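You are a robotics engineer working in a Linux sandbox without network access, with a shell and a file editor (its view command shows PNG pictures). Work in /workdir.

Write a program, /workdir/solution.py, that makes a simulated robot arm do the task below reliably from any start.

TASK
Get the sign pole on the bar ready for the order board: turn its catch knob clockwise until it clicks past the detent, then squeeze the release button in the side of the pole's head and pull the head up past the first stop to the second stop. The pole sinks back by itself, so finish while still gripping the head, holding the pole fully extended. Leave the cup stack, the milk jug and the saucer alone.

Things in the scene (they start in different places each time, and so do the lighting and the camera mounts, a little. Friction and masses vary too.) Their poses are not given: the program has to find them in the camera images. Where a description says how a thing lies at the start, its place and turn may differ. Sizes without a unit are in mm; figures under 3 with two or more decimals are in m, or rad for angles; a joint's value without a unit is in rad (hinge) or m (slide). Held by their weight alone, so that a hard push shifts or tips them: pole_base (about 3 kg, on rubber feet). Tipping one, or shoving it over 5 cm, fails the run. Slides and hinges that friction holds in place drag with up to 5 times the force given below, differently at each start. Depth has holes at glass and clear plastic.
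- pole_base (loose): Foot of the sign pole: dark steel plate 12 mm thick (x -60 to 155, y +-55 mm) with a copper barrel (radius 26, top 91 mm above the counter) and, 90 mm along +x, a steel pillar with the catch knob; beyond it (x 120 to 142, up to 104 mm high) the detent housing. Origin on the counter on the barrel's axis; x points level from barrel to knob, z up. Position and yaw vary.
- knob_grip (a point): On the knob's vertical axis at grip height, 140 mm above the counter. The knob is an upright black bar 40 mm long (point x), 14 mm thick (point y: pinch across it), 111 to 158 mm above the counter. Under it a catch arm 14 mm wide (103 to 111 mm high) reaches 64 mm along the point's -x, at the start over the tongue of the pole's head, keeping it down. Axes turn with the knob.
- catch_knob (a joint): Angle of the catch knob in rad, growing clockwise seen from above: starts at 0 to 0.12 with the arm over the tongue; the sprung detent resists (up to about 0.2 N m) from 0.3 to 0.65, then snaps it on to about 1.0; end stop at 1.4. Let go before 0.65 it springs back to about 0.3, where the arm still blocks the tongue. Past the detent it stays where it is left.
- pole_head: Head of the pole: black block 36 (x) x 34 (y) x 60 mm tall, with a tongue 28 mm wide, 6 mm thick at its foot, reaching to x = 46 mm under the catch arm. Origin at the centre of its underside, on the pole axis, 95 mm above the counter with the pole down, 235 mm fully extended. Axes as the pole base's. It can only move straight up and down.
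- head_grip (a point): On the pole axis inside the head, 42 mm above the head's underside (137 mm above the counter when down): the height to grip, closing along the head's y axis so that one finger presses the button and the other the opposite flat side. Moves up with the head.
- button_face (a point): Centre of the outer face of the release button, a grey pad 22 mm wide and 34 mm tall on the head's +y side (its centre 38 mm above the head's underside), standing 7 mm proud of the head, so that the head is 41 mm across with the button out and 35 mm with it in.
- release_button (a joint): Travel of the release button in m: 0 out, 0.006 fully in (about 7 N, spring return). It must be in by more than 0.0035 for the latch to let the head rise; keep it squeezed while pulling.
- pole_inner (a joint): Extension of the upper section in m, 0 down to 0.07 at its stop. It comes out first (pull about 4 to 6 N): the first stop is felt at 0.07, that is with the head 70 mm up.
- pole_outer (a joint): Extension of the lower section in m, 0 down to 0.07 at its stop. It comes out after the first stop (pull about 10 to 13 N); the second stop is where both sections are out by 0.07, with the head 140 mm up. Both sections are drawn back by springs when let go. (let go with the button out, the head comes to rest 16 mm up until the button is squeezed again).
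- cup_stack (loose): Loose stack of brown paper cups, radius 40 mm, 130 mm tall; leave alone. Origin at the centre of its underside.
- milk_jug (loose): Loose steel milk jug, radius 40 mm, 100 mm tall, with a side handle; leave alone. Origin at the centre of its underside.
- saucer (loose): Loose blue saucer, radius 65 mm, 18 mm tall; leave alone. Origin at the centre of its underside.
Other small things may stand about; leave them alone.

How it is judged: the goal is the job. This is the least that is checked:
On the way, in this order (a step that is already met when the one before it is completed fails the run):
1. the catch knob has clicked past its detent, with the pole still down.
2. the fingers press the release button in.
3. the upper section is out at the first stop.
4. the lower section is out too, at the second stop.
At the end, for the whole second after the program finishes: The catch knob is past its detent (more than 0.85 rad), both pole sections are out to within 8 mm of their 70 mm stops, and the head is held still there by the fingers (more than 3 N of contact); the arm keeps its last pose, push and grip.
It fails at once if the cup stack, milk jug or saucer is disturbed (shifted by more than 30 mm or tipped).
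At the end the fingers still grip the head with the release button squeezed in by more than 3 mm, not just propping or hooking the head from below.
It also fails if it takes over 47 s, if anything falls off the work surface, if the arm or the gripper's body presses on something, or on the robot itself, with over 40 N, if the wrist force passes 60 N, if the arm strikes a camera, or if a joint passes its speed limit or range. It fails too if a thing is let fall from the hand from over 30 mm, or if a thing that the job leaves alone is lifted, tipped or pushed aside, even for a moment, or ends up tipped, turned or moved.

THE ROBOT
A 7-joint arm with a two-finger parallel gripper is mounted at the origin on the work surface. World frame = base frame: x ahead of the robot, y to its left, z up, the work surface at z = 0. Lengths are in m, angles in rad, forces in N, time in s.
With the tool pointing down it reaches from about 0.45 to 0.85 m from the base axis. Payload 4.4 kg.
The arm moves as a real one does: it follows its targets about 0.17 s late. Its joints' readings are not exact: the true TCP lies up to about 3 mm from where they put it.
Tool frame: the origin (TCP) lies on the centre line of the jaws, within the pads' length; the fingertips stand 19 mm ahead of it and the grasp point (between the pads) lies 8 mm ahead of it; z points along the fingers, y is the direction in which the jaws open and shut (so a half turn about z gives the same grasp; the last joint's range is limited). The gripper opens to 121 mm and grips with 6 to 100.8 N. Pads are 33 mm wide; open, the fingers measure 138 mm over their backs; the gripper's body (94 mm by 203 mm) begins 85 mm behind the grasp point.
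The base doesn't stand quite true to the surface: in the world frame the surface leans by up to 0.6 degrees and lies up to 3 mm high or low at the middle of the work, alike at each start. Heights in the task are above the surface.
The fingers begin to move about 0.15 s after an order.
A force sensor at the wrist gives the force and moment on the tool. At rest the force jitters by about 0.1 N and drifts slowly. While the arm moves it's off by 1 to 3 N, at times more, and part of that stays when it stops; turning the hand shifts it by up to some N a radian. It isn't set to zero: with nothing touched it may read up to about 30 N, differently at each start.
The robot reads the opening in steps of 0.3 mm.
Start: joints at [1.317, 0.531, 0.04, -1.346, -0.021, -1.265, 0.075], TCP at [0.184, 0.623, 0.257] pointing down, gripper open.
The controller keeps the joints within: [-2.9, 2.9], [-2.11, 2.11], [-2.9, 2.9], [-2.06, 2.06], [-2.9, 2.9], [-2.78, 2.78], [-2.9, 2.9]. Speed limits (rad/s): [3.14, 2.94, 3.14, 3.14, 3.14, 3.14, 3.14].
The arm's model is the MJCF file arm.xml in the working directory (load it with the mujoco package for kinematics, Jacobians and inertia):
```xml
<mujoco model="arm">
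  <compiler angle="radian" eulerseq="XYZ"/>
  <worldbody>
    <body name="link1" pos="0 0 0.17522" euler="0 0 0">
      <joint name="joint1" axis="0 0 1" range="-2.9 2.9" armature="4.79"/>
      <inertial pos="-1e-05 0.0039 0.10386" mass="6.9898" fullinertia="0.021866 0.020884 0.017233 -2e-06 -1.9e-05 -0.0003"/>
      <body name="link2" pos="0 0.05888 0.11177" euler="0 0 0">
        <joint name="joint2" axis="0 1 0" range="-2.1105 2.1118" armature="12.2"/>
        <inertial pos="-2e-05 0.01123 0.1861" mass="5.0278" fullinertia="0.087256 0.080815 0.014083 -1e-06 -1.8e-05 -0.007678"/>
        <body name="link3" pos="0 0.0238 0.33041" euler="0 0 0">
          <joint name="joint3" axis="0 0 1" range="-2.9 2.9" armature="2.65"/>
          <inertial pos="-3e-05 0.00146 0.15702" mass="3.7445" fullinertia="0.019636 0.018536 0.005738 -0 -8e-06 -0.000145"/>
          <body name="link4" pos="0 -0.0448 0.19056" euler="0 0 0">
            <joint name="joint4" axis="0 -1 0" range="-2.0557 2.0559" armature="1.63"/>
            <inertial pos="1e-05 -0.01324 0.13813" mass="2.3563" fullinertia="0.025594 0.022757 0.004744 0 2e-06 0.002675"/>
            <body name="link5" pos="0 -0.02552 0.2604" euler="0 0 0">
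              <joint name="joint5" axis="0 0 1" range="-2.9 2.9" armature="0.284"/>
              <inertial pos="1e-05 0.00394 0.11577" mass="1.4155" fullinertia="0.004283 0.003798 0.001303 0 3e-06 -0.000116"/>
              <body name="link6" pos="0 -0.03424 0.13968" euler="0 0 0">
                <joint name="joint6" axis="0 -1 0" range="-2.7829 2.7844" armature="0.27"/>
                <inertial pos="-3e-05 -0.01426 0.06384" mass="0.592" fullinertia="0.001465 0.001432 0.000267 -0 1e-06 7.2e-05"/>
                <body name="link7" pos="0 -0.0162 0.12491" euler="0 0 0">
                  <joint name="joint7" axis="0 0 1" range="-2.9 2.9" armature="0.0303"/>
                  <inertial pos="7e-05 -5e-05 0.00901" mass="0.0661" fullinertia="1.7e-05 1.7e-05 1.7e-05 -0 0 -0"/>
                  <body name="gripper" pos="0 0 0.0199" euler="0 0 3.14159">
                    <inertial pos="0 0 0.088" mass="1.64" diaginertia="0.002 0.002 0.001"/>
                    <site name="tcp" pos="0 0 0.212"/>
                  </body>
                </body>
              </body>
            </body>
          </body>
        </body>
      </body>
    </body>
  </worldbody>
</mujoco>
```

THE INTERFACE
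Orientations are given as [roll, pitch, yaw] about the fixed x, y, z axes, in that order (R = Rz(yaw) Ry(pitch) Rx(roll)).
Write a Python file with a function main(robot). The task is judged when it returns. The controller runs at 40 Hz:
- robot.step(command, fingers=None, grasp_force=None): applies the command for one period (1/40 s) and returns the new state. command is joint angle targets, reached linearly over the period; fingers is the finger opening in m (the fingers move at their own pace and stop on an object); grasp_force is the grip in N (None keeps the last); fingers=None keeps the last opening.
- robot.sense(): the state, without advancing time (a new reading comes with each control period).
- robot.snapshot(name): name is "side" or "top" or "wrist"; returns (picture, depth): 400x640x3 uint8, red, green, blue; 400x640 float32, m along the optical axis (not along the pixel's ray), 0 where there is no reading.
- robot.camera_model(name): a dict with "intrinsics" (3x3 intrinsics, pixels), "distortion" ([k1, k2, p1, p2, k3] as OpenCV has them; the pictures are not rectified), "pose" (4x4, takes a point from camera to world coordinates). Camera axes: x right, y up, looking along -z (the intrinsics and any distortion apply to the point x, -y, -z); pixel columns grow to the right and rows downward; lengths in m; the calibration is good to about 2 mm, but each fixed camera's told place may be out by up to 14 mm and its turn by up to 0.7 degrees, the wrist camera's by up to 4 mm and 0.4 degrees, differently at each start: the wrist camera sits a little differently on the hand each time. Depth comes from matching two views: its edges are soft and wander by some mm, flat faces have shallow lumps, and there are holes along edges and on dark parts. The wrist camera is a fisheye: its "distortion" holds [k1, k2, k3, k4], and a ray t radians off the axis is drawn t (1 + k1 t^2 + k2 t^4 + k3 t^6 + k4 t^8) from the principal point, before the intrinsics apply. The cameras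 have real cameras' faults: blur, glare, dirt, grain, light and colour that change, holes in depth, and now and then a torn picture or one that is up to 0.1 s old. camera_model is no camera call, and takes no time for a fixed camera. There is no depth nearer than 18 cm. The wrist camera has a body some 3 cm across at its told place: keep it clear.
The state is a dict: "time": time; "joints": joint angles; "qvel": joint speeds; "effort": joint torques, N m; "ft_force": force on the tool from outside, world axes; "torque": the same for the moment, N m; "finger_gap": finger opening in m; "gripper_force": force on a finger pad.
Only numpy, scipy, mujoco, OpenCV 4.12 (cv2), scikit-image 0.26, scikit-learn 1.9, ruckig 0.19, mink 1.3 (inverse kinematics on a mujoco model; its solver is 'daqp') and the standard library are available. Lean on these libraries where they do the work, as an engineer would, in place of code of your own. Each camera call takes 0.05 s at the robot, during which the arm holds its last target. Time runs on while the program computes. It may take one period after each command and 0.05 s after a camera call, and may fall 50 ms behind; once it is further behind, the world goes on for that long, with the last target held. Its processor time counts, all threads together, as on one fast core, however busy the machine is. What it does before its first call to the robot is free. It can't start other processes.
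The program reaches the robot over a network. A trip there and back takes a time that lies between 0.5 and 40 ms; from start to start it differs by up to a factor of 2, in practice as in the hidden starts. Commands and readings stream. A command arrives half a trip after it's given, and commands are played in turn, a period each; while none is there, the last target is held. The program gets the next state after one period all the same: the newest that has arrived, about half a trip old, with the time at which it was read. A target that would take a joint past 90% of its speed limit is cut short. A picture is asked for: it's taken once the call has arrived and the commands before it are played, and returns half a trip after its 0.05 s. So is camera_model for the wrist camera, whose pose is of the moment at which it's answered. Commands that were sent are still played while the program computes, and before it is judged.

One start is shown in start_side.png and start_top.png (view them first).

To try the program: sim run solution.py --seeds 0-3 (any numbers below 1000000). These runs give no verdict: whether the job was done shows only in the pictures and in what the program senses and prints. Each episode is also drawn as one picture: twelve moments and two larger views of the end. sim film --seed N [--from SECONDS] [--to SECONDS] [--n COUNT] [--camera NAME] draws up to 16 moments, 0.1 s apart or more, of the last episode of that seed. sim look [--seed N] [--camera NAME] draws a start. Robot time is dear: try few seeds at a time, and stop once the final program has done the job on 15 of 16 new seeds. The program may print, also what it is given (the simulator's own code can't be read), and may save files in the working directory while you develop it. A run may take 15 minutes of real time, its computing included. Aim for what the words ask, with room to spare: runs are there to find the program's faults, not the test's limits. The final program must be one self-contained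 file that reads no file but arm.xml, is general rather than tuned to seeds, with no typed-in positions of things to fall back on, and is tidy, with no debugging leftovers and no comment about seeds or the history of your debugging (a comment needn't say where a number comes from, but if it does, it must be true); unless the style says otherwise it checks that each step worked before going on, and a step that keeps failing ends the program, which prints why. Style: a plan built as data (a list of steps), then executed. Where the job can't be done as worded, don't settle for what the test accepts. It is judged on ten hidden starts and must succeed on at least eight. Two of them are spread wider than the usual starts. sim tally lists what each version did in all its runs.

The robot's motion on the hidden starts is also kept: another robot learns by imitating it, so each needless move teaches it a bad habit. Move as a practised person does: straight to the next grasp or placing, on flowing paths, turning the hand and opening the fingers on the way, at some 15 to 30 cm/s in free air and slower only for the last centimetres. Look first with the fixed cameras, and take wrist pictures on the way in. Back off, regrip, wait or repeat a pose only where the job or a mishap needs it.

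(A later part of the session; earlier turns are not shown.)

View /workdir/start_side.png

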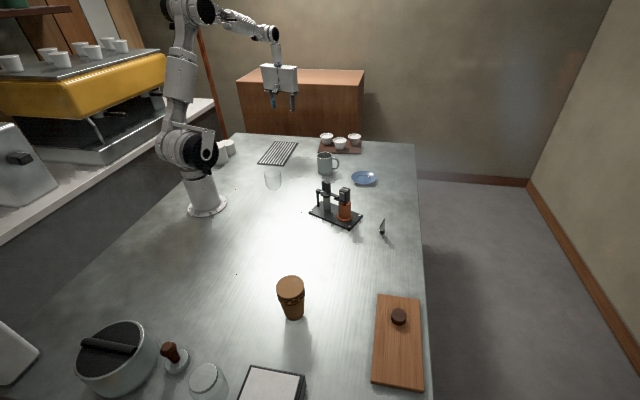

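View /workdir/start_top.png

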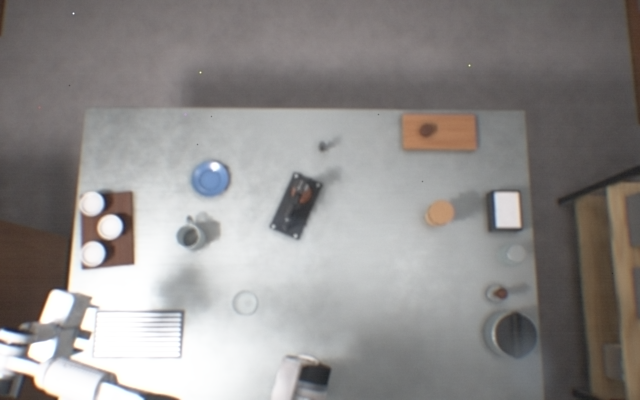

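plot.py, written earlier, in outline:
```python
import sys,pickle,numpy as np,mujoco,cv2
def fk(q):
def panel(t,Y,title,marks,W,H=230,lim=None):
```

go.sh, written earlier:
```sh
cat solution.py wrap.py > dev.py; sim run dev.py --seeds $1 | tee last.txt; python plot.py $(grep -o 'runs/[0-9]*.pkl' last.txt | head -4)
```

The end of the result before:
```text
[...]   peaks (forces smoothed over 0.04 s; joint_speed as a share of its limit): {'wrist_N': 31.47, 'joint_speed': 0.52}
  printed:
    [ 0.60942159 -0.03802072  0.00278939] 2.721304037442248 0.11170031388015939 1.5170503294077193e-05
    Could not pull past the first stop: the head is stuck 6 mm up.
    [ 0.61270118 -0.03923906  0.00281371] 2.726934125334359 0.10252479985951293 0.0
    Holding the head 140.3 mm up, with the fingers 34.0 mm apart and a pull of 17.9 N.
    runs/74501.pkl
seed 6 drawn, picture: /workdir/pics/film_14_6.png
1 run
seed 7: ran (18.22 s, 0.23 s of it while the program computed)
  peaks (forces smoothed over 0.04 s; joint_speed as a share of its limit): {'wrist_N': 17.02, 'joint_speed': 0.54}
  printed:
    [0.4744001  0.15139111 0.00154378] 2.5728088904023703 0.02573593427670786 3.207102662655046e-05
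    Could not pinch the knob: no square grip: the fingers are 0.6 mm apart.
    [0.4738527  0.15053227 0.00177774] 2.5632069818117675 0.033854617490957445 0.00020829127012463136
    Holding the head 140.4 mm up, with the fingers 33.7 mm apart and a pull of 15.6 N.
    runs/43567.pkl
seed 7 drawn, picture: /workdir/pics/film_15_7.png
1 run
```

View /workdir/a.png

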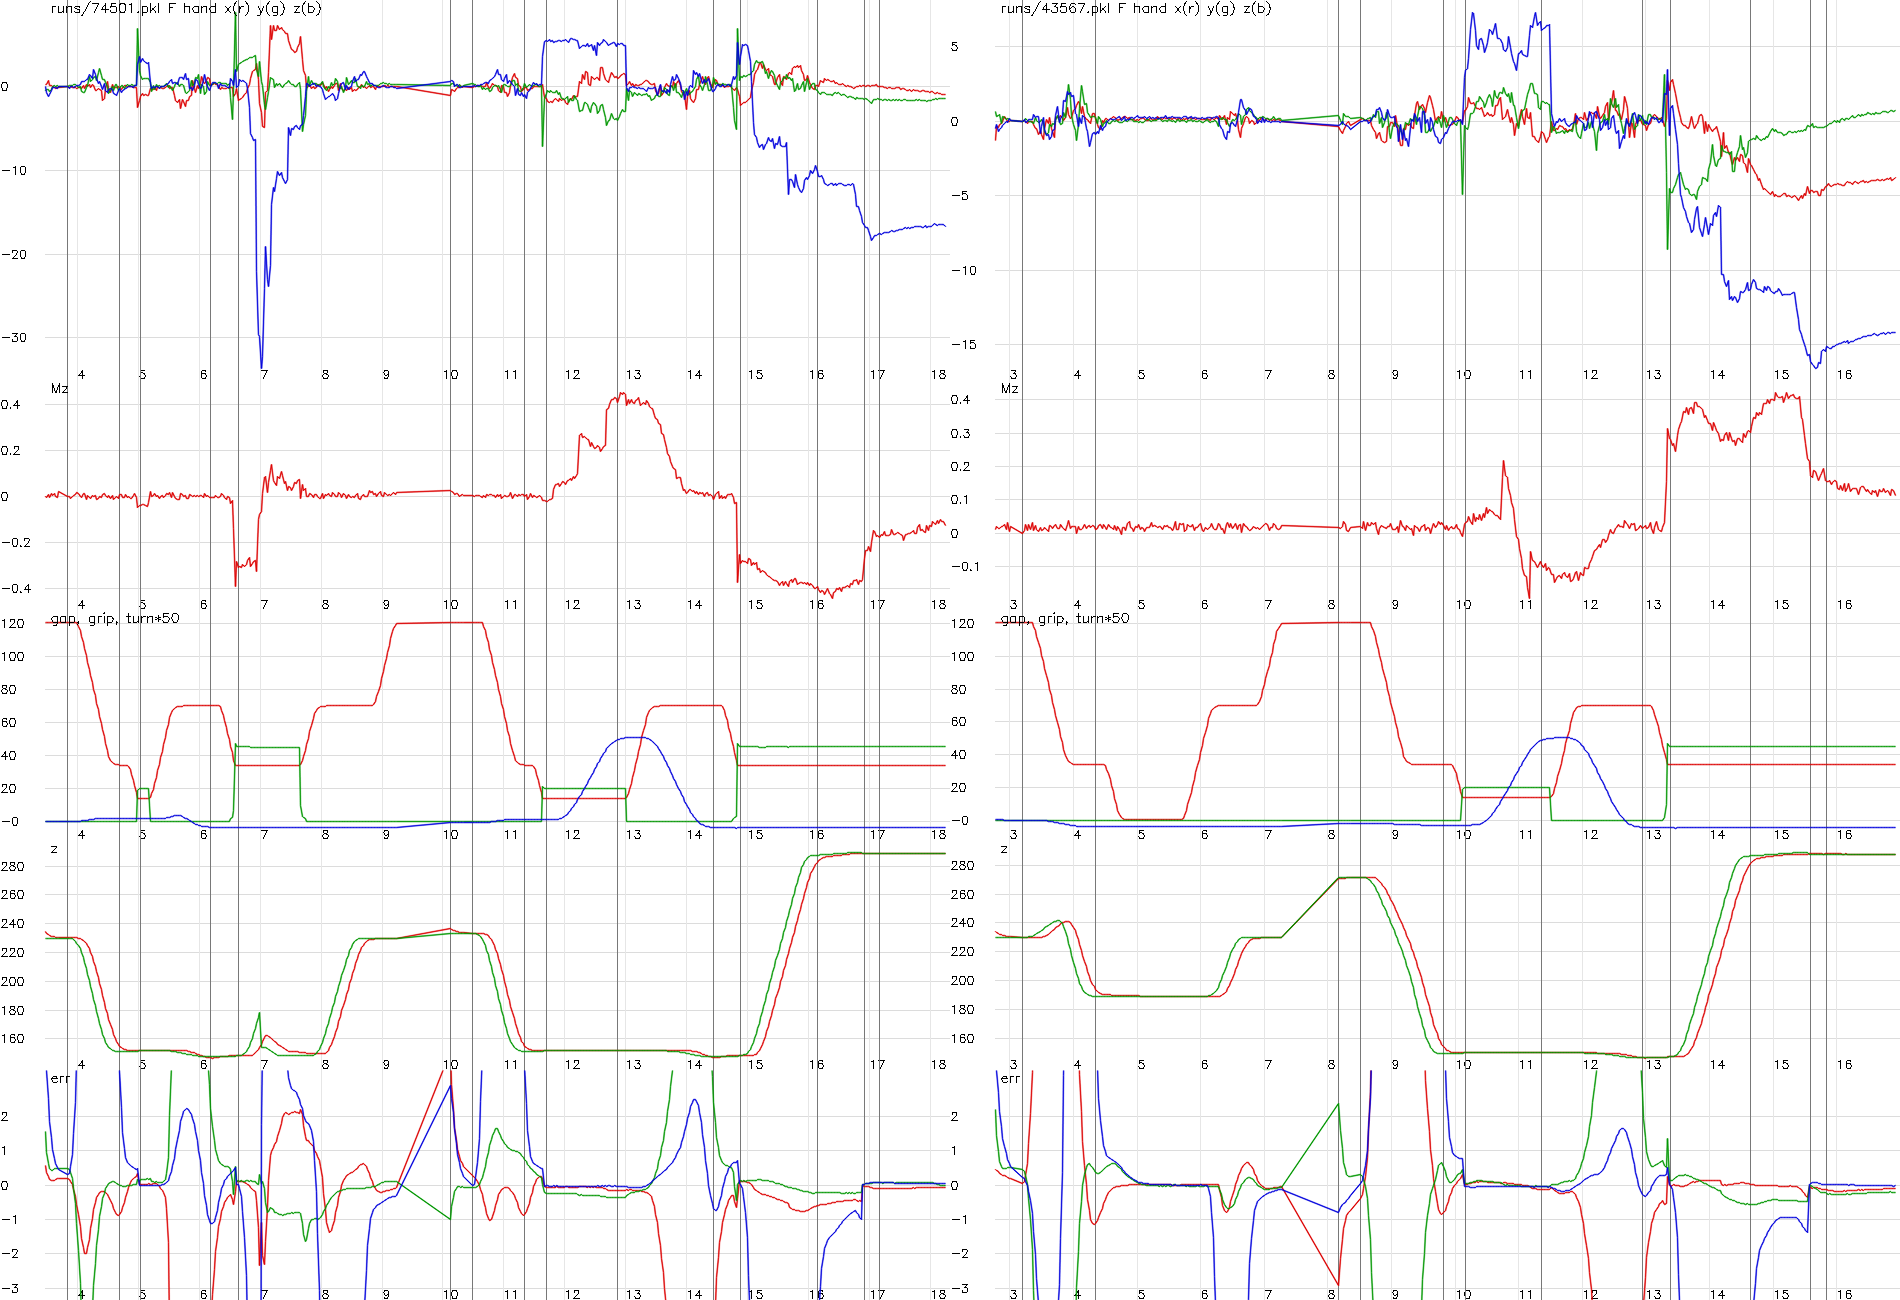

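```bash
cd /workdir; cat > off3.py <<'E'
import solution as S,pickle,glob,numpy as np,cv2
from plot import m,d,mujoco
rng=np.random.default_rng(0);F=S.StandFinder()
def holes(dep,frac,sig):
    n=cv2.GaussianBlur(rng.normal(size=dep.shape),(0,0),sig);return np.where(n<np.quantile(n,frac),0,dep)
for f in sorted(glob.glob('runs/*.pkl')):
    L,pics=pickle.load(open(f,'rb'));cl=lambda fr:[S.point_cloud(holes(p[1][1],x,2),p[2]) for p,x in zip(pics[:2],fr)]
    g=F.find(cl((0,0)));sc=[round(float(F.scores(c)[1].max()),2) for c in cl((0,0))];o=[]
    for fr in((.3,.3),(.5,.5),(.9,0),(0,.9)):
        try: h=F.find(cl(fr));o.append('%d/%d'%(np.linalg.norm(h.origin-g.origin)*1e3,np.degrees(S.wrap(h.yaw-g.yaw))))
        except S.StepFailed as e:o.append('fail')
    w=pics[2];s,x=S.fit_stand(S.point_cloud(w[1][1],w[2],True),g);o2=[]
    for fr in(.4,.6,.75):
        try:
            s2,x2=S.fit_stand(S.point_cloud(holes(w[1][1],fr,2.5),w[2],True),g);o2.append('%.1f(%.2f)'%(np.abs(s2.to_world([S.HEAD_GRIP,S.KNOB_GRIP])-s.to_world([S.HEAD_GRIP,S.KNOB_GRIP])).max()*1e3,x2))
        except S.StepFailed as e:o2.append('fail')
    print(f,sc,o,round(x,2),o2)
E
OMP_NUM_THREADS=1 python off3.py; cat solution.py | sed -n 1,215p; awk 'length>120' solution.py
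```

```text
runs/43567.pkl [0.85, 0.54] ['8/0', '81/174', '5/0', '0/0'] 0.99 ['0.5(0.98)', '0.5(0.97)', '0.7(0.97)']
runs/50323.pkl [0.85, 0.64] ['0/0', '16/0', '13/0', '0/0'] 0.98 ['0.3(0.99)', '0.3(0.99)', '0.4(1.00)']
runs/52729.pkl [0.81, 0.57] ['0/0', '6/0', '48/-10', '0/0'] 0.98 ['0.9(0.98)', '1.8(0.99)', 'fail']
runs/64346.pkl [0.74, 0.61] ['0/0', '0/0', '8/0', '0/0'] 0.98 ['0.4(0.98)', '0.8(0.99)', '1.9(0.97)']
runs/66326.pkl [0.81, 0.65] ['0/0', '8/0', '8/0', '0/0'] 0.98 ['0.6(0.98)', '1.9(0.99)', 'fail']
runs/71022.pkl [0.84, 0.59] ['6/0', '90/175', '0/0', '8/4'] 0.98 ['0.4(0.98)', '0.4(0.98)', '0.5(0.99)']
runs/74501.pkl [0.83, 0.64] ['21/0', '6/-4', '21/0', '0/0'] 0.98 ['0.3(0.98)', '0.3(0.98)', '0.8(0.96)']
runs/74516.pkl [0.85, 0.68] ['6/0', '16/0', '16/0', '0/0'] 0.98 ['0.2(0.99)', '0.1(0.98)', '1.0(0.99)']
"""Ready the sign pole: turn the catch knob past its detent, squeeze the head, pull the pole fully out.

The fixed cameras find the pole's stand roughly; one wrist picture on the way in places it exactly.
A hand pose is (x, y, z, yaw) of the TCP with the tool pointing down. The job is the list PLAN.
"""
from collections import Counter, deque
from dataclasses import dataclass, field, replace
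from typing import Callable

import cv2
import mink
import mujoco
import numpy as np
import ruckig
from scipy.interpolate import BPoly
from scipy.optimize import least_squares
from scipy.spatial.transform import Rotation

DT = 1 / 40

# The hand.
GRASP_AHEAD = 0.008
PAD_HALF_WIDTH = 0.0165
FULL_OPENING = 0.121
WRIST_RANGE = 2.6  # of the last joint, with room to spare
TURN_LEVER = 0.15  # m of path that one radian of hand turn counts for

# The stand, in its own frame. Boxes are (x0, x1, y0, y1, z0, z1), cylinders (x, radius, z0, z1).
KNOB_X = 0.090
KNOB_GRIP = (KNOB_X, 0.0, 0.140)
HEAD_GRIP = (0.0, 0.0005, 0.137)  # midway between the flat side and the pressed button
PLATE = np.array([[-60, 155, -55, 55, 0, 12]]) / 1000
HOUSING = np.array([[120, 142, -7, 7, 12, 104]]) / 1000
HEAD_BOXES = np.array([[-18, 18, -17, 17, 95, 155],  # block
                       [-11, 11, 17, 24, 116, 150],  # button
                       [18, 46, -14, 14, 95, 101]]) / 1000  # tongue
KNOB_BOXES = np.array([[-20, 20, -7, 7, 111, 158],  # bar, about the knob's axis
                       [-64, 20, -7, 7, 103, 111]]) / 1000  # catch arm
CYLINDERS = np.array([[0, 26, 12, 91],  # barrel
                      [90, 22, 90, 102]]) / 1000  # top of the pillar
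KNOB_START, KNOB_OPEN = 0.06, 1.1  # open is between the detent's rest and the end stop
FIRST_STOP, SECOND_STOP = 0.070, 0.140

# Finger gaps that show a square grip.
ON_KNOB = (0.011, 0.0165)
ON_HEAD = (0.032, 0.0365)  # with the button in


class StepFailed(Exception):
    """A step did not do what it should."""


def require(condition, reason):
    if not condition:
        raise StepFailed(reason)


def wrap(angle):
    return (angle + np.pi) % (2 * np.pi) - np.pi


def rot_z(angle):
    c, s = np.cos(angle), np.sin(angle)
    return np.array([[c, -s, 0.0], [s, c, 0.0], [0.0, 0.0, 1.0]])


# ---------------------------------------------------------------- perception

@dataclass
class Stand:
    """Pose of the pole's base in the world, the angle of its knob and the lift of its head."""
    origin: np.ndarray
    axes: np.ndarray
    knob: float = KNOB_START
    lift: float = 0.0

    @property
    def yaw(self):
        return np.arctan2(self.axes[1, 0], self.axes[0, 0])

    def to_world(self, points):
        return np.asarray(points) @ self.axes.T + self.origin

    def to_local(self, points):
        return (points - self.origin) @ self.axes

    def reversed(self):
        """The stand with head and knob exchanged."""
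        return Stand(self.to_world([KNOB_X, 0, 0]), self.axes @ rot_z(np.pi))


def solid_distance(points, knob, lift):
    """Signed distance from points in the stand's frame to what rises above its plate."""
    def from_overshoot(over):
        return (np.linalg.norm(np.maximum(over, 0), axis=2) + np.minimum(over.max(axis=2), 0)).min(axis=1)

    def to_boxes(p, boxes):
        return from_overshoot(np.maximum(boxes[:, 0::2] - p[:, None], p[:, None] - boxes[:, 1::2]))

    x, y, z = points.T[:, :, None]
    centre, radius, bottom, top = CYLINDERS.T
    cylinders = np.stack([np.hypot(x - centre, y) - radius, np.maximum(bottom - z, z - top)], axis=2)
    return np.min([to_boxes(points, HOUSING),
                   to_boxes(points - [0, 0, lift], HEAD_BOXES),
                   to_boxes((points - [KNOB_X, 0, 0]) @ rot_z(-knob), KNOB_BOXES),
                   from_overshoot(cylinders)], axis=0)


def point_cloud(depth, camera, fisheye=False):
    """World points of the valid pixels of a depth picture."""
    rows, cols = np.nonzero(depth)
    require(len(rows) > 1000, "the depth picture is empty")
    pixels = np.column_stack([cols, rows]).astype(float)[:, None]
    undistort = cv2.fisheye.undistortPoints if fisheye else cv2.undistortPoints
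    rays = undistort(pixels, camera["intrinsics"], camera["distortion"])[:, 0]
    points = np.column_stack([rays[:, 0], -rays[:, 1], -np.ones(len(rays))]) * depth[rows, cols, None]
    return points @ camera["pose"][:3, :3].T + camera["pose"][:3, 3]


def fit_counter(points, tolerances):
    """(a, b, c) of the plane z = a x + b y + c that most of the points lie on."""
    points = points[np.abs(points[:, 2]) < 0.06][::5]
    require(len(points) > 100, "the counter is not in view")
    basis = np.column_stack([points[:, :2], np.ones(len(points))])
    plane = np.array([0.0, 0.0, np.median(points[:, 2])])
    for tolerance in tolerances:
        near = np.abs(points[:, 2] - basis @ plane) < tolerance
        plane = np.linalg.lstsq(basis[near], points[near, 2], rcond=None)[0]
    return plane


class StandFinder:
    """Matches the stand's height profile, at every yaw, against a fixed camera's height map."""
    CELL = 0.006
    HALF = 28
    REACH = (0.25, 1.0)
    YAWS = np.radians(np.arange(0, 360, 5))

    def __init__(self):
        ticks = np.arange(-self.HALF, self.HALF + 1) * self.CELL
        grid = np.stack(np.meshgrid(ticks, ticks, indexing="ij"), axis=-1)
        boxes = np.vstack([PLATE, HOUSING, HEAD_BOXES, KNOB_BOXES + [KNOB_X, KNOB_X, 0, 0, 0, 0]])
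        margin = self.CELL / 3
        profiles = []
        for yaw in self.YAWS:
            x, y = np.moveaxis(grid @ rot_z(yaw)[:2, :2], -1, 0)
            layers = [top * ((x > x0 - margin) & (x < x1 + margin) & (y > y0 - margin) & (y < y1 + margin))
                      for x0, x1, y0, y1, _, top in boxes]
            layers += [top * (np.hypot(x - centre, y) < radius) for centre, radius, _, top in CYLINDERS]
            height = np.max(layers, axis=0)
            profiles.append((cv2.GaussianBlur(height, (0, 0), 0.6) * (height > 0)).ravel())
        self.profiles = np.float32(profiles).T
        self.footprints = np.float32(self.profiles > 0)

    def scores(self, points):
        """Candidate places of the head, and their score per yaw: 1 is a perfect match, 0 a bare counter."""
        radius = np.hypot(points[:, 0], points[:, 1])
        points = points[(radius > self.REACH[0]) & (radius < self.REACH[1]) & (points[:, 0] > 0)
                        & (np.abs(points[:, 2] - 0.08) < 0.14)]
        plane = fit_counter(points, (0.03, 0.015, 0.008, 0.008))
        middle = int(self.REACH[1] / self.CELL) + self.HALF + 2
        cells = np.rint(points[:, :2] / self.CELL).astype(int) + middle
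        heights = np.zeros((2 * middle, 2 * middle), np.float32)
        np.maximum.at(heights, tuple(cells.T), np.float32(points[:, 2] - points[:, :2] @ plane[:2] - plane[2]))
        tall = np.argwhere((heights > 0.125) & (heights < 0.18))
        windows = np.lib.stride_tricks.sliding_window_view(heights, (2 * self.HALF + 1,) * 2)
        patches = windows[tuple((tall - self.HALF).T)].reshape(len(tall), len(self.profiles))
        score = (2 * patches @ self.profiles - patches ** 2 @ self.footprints) / (self.profiles ** 2).sum(axis=0)
        return (tall - middle) * self.CELL, score

    def find(self, clouds):
        """The stand that the cameras agree on best, allowing for their being a few cm out."""
        views = [self.scores(points) for points in clouds]
        places = np.vstack([view[0] for view in views])
        require(len(places), "nothing as tall as the pole's head is on the counter")
        own = np.vstack([view[1] for view in views])
        total = own.copy()
        for i in np.argsort(-own.max(axis=1))[:60]:
            for where, score in views:
                total[i] += score[np.linalg.norm(where - places[i], axis=1) < 0.04].max(axis=0, initial=0.0)
        i, j = np.unravel_index(total.argmax(), total.shape)
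        require(own[i, j] > 0.4, f"nothing on the counter matches the stand (best score {own[i, j]:.2f})")
        return Stand(np.append(places[i], 0.0), rot_z(self.YAWS[j]))


def mount_error(points, hand, gap):
    """World shift of a wrist cloud that is due to the camera's mount, measured on a finger pad in it."""
    x, y, z = ((points - hand[:3, 3]) @ hand[:3, :3]).T
    pad = (np.abs(y + gap / 2) < 0.008) & (np.abs(x) < 0.03) & (z > -0.005) & (z < 0.013)
    if pad.sum() < 40:
        return np.zeros(3)
    edge = np.percentile(x[pad], 92)
    face = pad & (x < edge - 0.004)
    across = np.median(y[face]) + gap / 2 if face.sum() > 15 else 0.0
    return hand[:3, :3] @ np.clip([edge - PAD_HALF_WIDTH, across, 0.0], -0.006, 0.006)


def fit_stand(points, guess):
    """Fit the stand's shape to a wrist cloud. Returns the stand and the share of the points that it explains."""
    x, y, _ = (guess.to_local(points) - [KNOB_X / 2, 0, 0]).T
    around = (np.hypot(x, y) < 0.3) & ((np.abs(x) > 0.14) | (np.abs(y) > 0.085))
    plane = fit_counter(points[around], (0.015, 0.006, 0.003))
    lean = Rotation.align_vectors([[-plane[0], -plane[1], 1.0]], [[0.0, 0.0, 1.0]])[0].as_matrix()
    level = Stand(np.append(guess.origin[:2], guess.origin[:2] @ plane[:2] + plane[2]), lean @ rot_z(guess.yaw))

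    local = level.to_local(points[(np.abs(x) < 0.12) & (np.abs(y) < 0.06)])
    local = local[(local[:, 2] > 0.085) & (local[:, 2] < 0.18)]
    require(len(local) > 300, "the wrist camera sees too little of the stand")

    def residuals(p, sample):
        return solid_distance((sample - p[:3]) @ rot_z(p[3]), p[4], p[5])

    fit = np.array([0.0, 0.0, 0.0, 0.0, guess.knob, guess.lift])
    for sample, noise in ((local[::6], 0.004), (local[::2], 0.001)):
        fit = least_squares(residuals, fit, args=(sample,), loss="soft_l1", f_scale=noise,
```

```bash
cd /workdir; sim run solution.py --seeds 1000-1007
```

```text
seed 1000: ran (10.95 s, 0.06 s of it while the program computed)
  peaks (forces smoothed over 0.04 s; joint_speed as a share of its limit): {'wrist_N': 18.15, 'joint_speed': 0.52}
  printed:
    Holding the head 140.4 mm up, with the fingers 34.0 mm apart and a pull of 17.4 N.
seed 1001: ran (12.29 s, 0.07 s of it while the program computed)
  peaks (forces smoothed over 0.04 s; joint_speed as a share of its limit): {'wrist_N': 17.17, 'joint_speed': 0.5}
  printed:
    Holding the head 140.4 mm up, with the fingers 34.0 mm apart and a pull of 16.2 N.
seed 1002: ran (12.24 s, 0.12 s of it while the program computed)
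  peaks (forces smoothed over 0.04 s; joint_speed as a share of its limit): {'wrist_N': 19.19, 'joint_speed': 0.47}
  printed:
    Holding the head 140.3 mm up, with the fingers 33.7 mm apart and a pull of 17.8 N.
seed 1003: ran (12.34 s, 0.07 s of it while the program computed)
  peaks (forces smoothed over 0.04 s; joint_speed as a share of its limit): {'wrist_N': 18.61, 'joint_speed': 0.49}
  printed:
    Holding the head 140.5 mm up, with the fingers 34.0 mm apart and a pull of 18.1 N.
seed 1004: ran (12.2 s, 0.12 s of it while the program computed)
  peaks (forces smoothed over 0.04 s; joint_speed as a share of its limit): {'wrist_N': 20.2, 'joint_speed': 0.47}
  printed:
    Holding the head 140.3 mm up, with the fingers 34.0 mm apart and a pull of 18.6 N.
seed 1005: ran (10.78 s, 0.14 s of it while the program computed)
  peaks (forces smoothed over 0.04 s; joint_speed as a share of its limit): {'wrist_N': 18.28, 'joint_speed': 0.52}
  printed:
    Holding the head 140.4 mm up, with the fingers 34.0 mm apart and a pull of 17.5 N.
seed 1006: ran (11.19 s, 0.12 s of it while the program computed)
  peaks (forces smoothed over 0.04 s; joint_speed as a share of its limit): {'wrist_N': 17.42, 'joint_speed': 0.52}
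  printed:
    Holding the head 140.3 mm up, with the fingers 34.0 mm apart and a pull of 16.9 N.
seed 1007: ran (11.32 s, 0.15 s of it while the program computed)
  peaks (forces smoothed over 0.04 s; joint_speed as a share of its limit): {'wrist_N': 18.43, 'joint_speed': 0.52}
  printed:
    Holding the head 140.4 mm up, with the fingers 33.7 mm apart and a pull of 18.7 N.
seed 1000 drawn, picture: /workdir/pics/film_23_1000.png
seed 1001 drawn, picture: /workdir/pics/film_23_1001.png
seed 1002 drawn, picture: /workdir/pics/film_23_1002.png
seed 1003 drawn, picture: /workdir/pics/film_23_1003.png
seed 1004 drawn, picture: /workdir/pics/film_23_1004.png
seed 1005 drawn, picture: /workdir/pics/film_23_1005.png
seed 1006 drawn, picture: /workdir/pics/film_23_1006.png
seed 1007 drawn, picture: /workdir/pics/film_23_1007.png
8 run
```

View /workdir/pics/film_23_1004.png

```bash
cd /workdir; sim film --seed 1004 --from 4.5 --to 12 --n 16 --camera wrist
```

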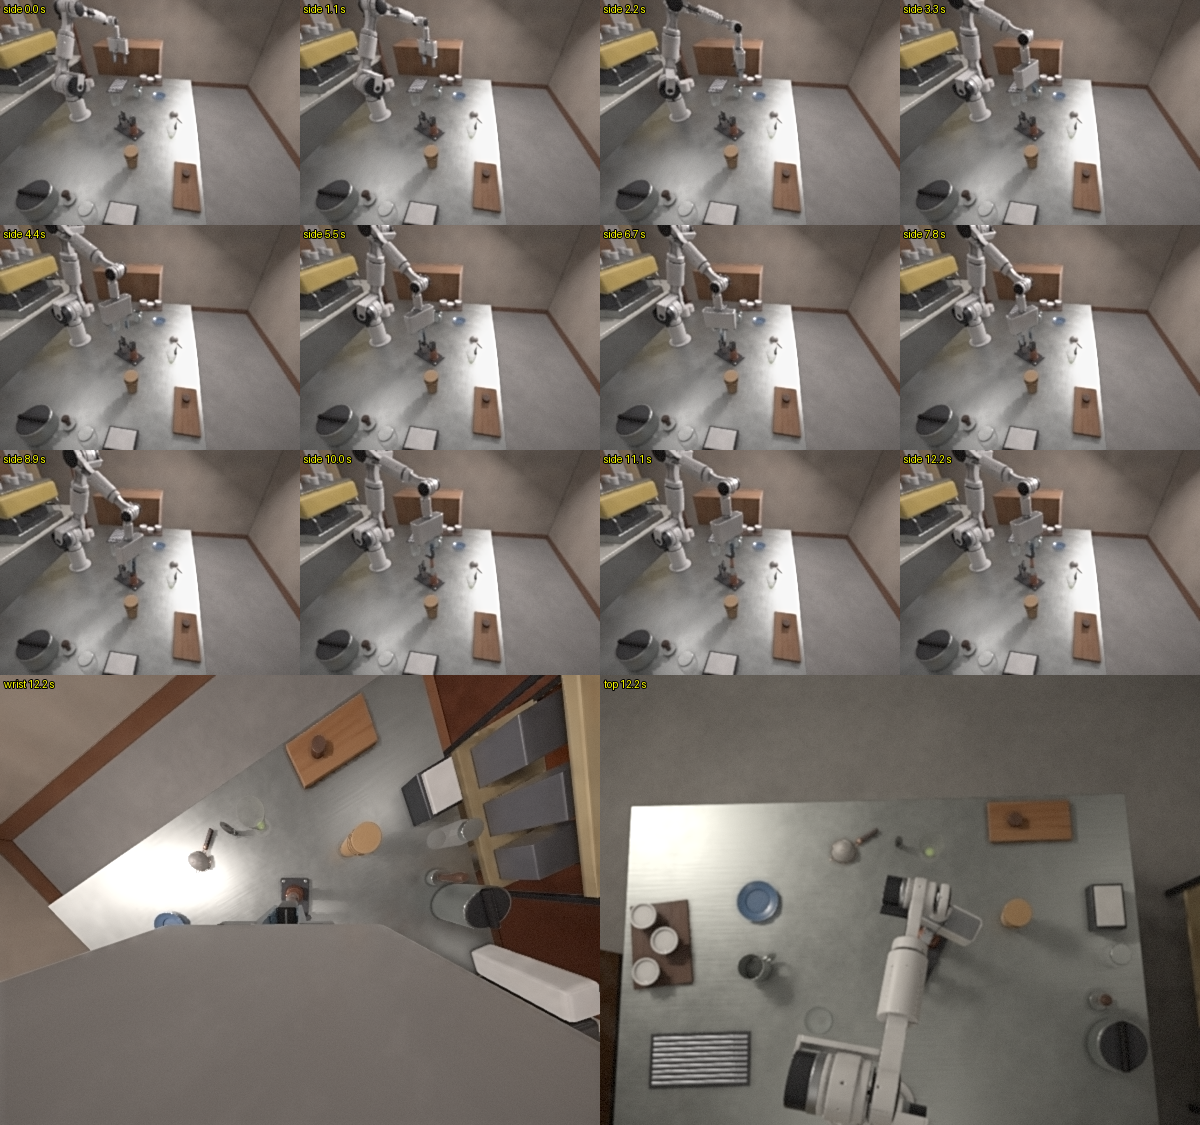

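```text
picture: /workdir/pics/part_0_1004.png
```

View /workdir/pics/part_0_1004.png

```bash
cd /workdir; sim run solution.py --seeds 1008-1015 | grep -v drawn; sim tally
```

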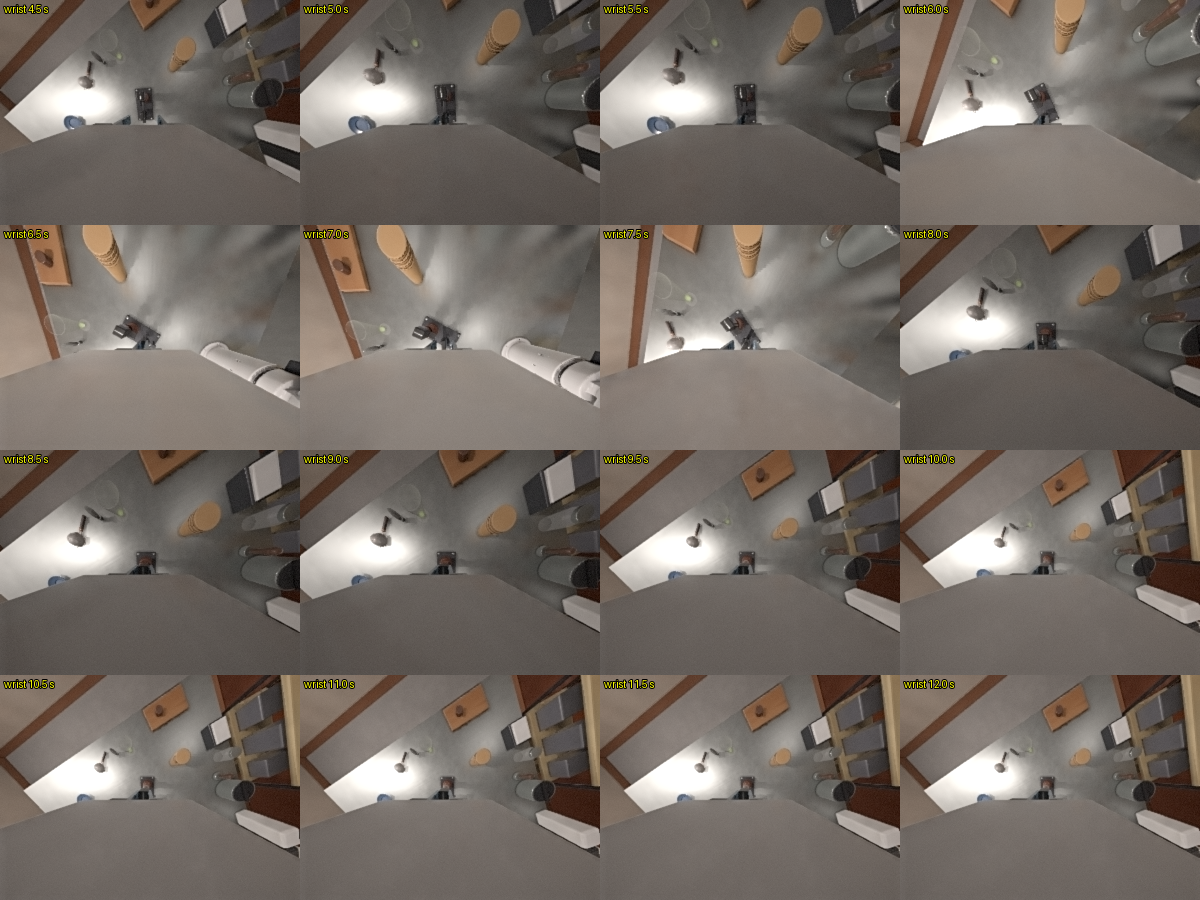

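```text
seed 1008: ran (11.61 s, 0.13 s of it while the program computed)
  peaks (forces smoothed over 0.04 s; joint_speed as a share of its limit): {'wrist_N': 18.52, 'joint_speed': 0.5}
  printed:
    Holding the head 140.3 mm up, with the fingers 34.0 mm apart and a pull of 17.5 N.
seed 1009: ran (11.87 s, 0.14 s of it while the program computed)
  peaks (forces smoothed over 0.04 s; joint_speed as a share of its limit): {'wrist_N': 19.62, 'joint_speed': 0.52}
  printed:
    Holding the head 140.4 mm up, with the fingers 34.0 mm apart and a pull of 18.3 N.
seed 1010: ran (12.05 s, 0.13 s of it while the program computed)
  peaks (forces smoothed over 0.04 s; joint_speed as a share of its limit): {'wrist_N': 16.92, 'joint_speed': 0.5}
  printed:
    Holding the head 140.3 mm up, with the fingers 34.0 mm apart and a pull of 16.4 N.
seed 1011: ran (11.89 s, 0.13 s of it while the program computed)
  peaks (forces smoothed over 0.04 s; joint_speed as a share of its limit): {'wrist_N': 17.81, 'joint_speed': 0.52}
  printed:
    Holding the head 140.3 mm up, with the fingers 34.0 mm apart and a pull of 17.3 N.
seed 1012: ran (11.37 s, 0.13 s of it while the program computed)
  peaks (forces smoothed over 0.04 s; joint_speed as a share of its limit): {'wrist_N': 17.36, 'joint_speed': 0.51}
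  printed:
    Holding the head 140.3 mm up, with the fingers 34.0 mm apart and a pull of 17.1 N.
seed 1013: ran (12.42 s, 0.16 s of it while the program computed)
  peaks (forces smoothed over 0.04 s; joint_speed as a share of its limit): {'wrist_N': 17.69, 'joint_speed': 0.5}
  printed:
    Holding the head 140.3 mm up, with the fingers 33.7 mm apart and a pull of 16.5 N.
seed 1014: ran (11.36 s, 0.12 s of it while the program computed)
  peaks (forces smoothed over 0.04 s; joint_speed as a share of its limit): {'wrist_N': 19.28, 'joint_speed': 0.45}
  printed:
    Holding the head 140.4 mm up, with the fingers 34.0 mm apart and a pull of 18.9 N.
seed 1015: ran (11.89 s, 0.25 s of it while the program computed)
  peaks (forces smoothed over 0.04 s; joint_speed as a share of its limit): {'wrist_N': 18.5, 'joint_speed': 0.52}
  printed:
    Holding the head 140.3 mm up, with the fingers 33.7 mm apart and a pull of 17.8 N.
8 run
version 1, probe.py: 4 runs, on seeds 0-3; peak wrist force 0 N, highest fall 0 mm, largest shift of a thing to be left alone 0 mm
version 2, probe.py: 3 runs, on seeds 2,4-5; peak wrist force 1 N, highest fall 0 mm, largest shift of a thing to be left alone 0 mm
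version 3, dev.py: 2 runs, on seeds 4-5; peak wrist force 28 N, highest fall 0 mm, largest shift of a thing to be left alone 0 mm
version 4, dev.py: 4 runs, on seeds 0-3; peak wrist force 19 N, highest fall 0 mm, largest shift of a thing to be left alone 0 mm
version 5, devA.py: 1 runs, on seeds 6; peak wrist force 32 N, highest fall 0 mm, largest shift of a thing to be left alone 0 mm
version 6, devB.py: 1 runs, on seeds 7; peak wrist force 17 N, highest fall 0 mm, largest shift of a thing to be left alone 0 mm
version 7, solution.py as it stands: 16 runs, on seeds 1000-1015; peak wrist force 20 N, highest fall 0 mm, largest shift of a thing to be left alone 0 mm
```

```bash
cd /workdir; rm -rf data d2 runs __pycache__ a.png b.png c.png base.py c1.py c2.py dev*.py edit.py f1.py f2.py fault?.py go.sh k.py kin.py last.txt off*.py plot.py probe.py v.py v2.py wrap.py z.py; ls; sim tally | tail -1
```

```text
arm.xml
pics
solution.py
start_side.png
start_top.png
version 7, solution.py as it stands: 16 runs, on seeds 1000-1015; peak wrist force 20 N, highest fall 0 mm, largest shift of a thing to be left alone 0 mm
```

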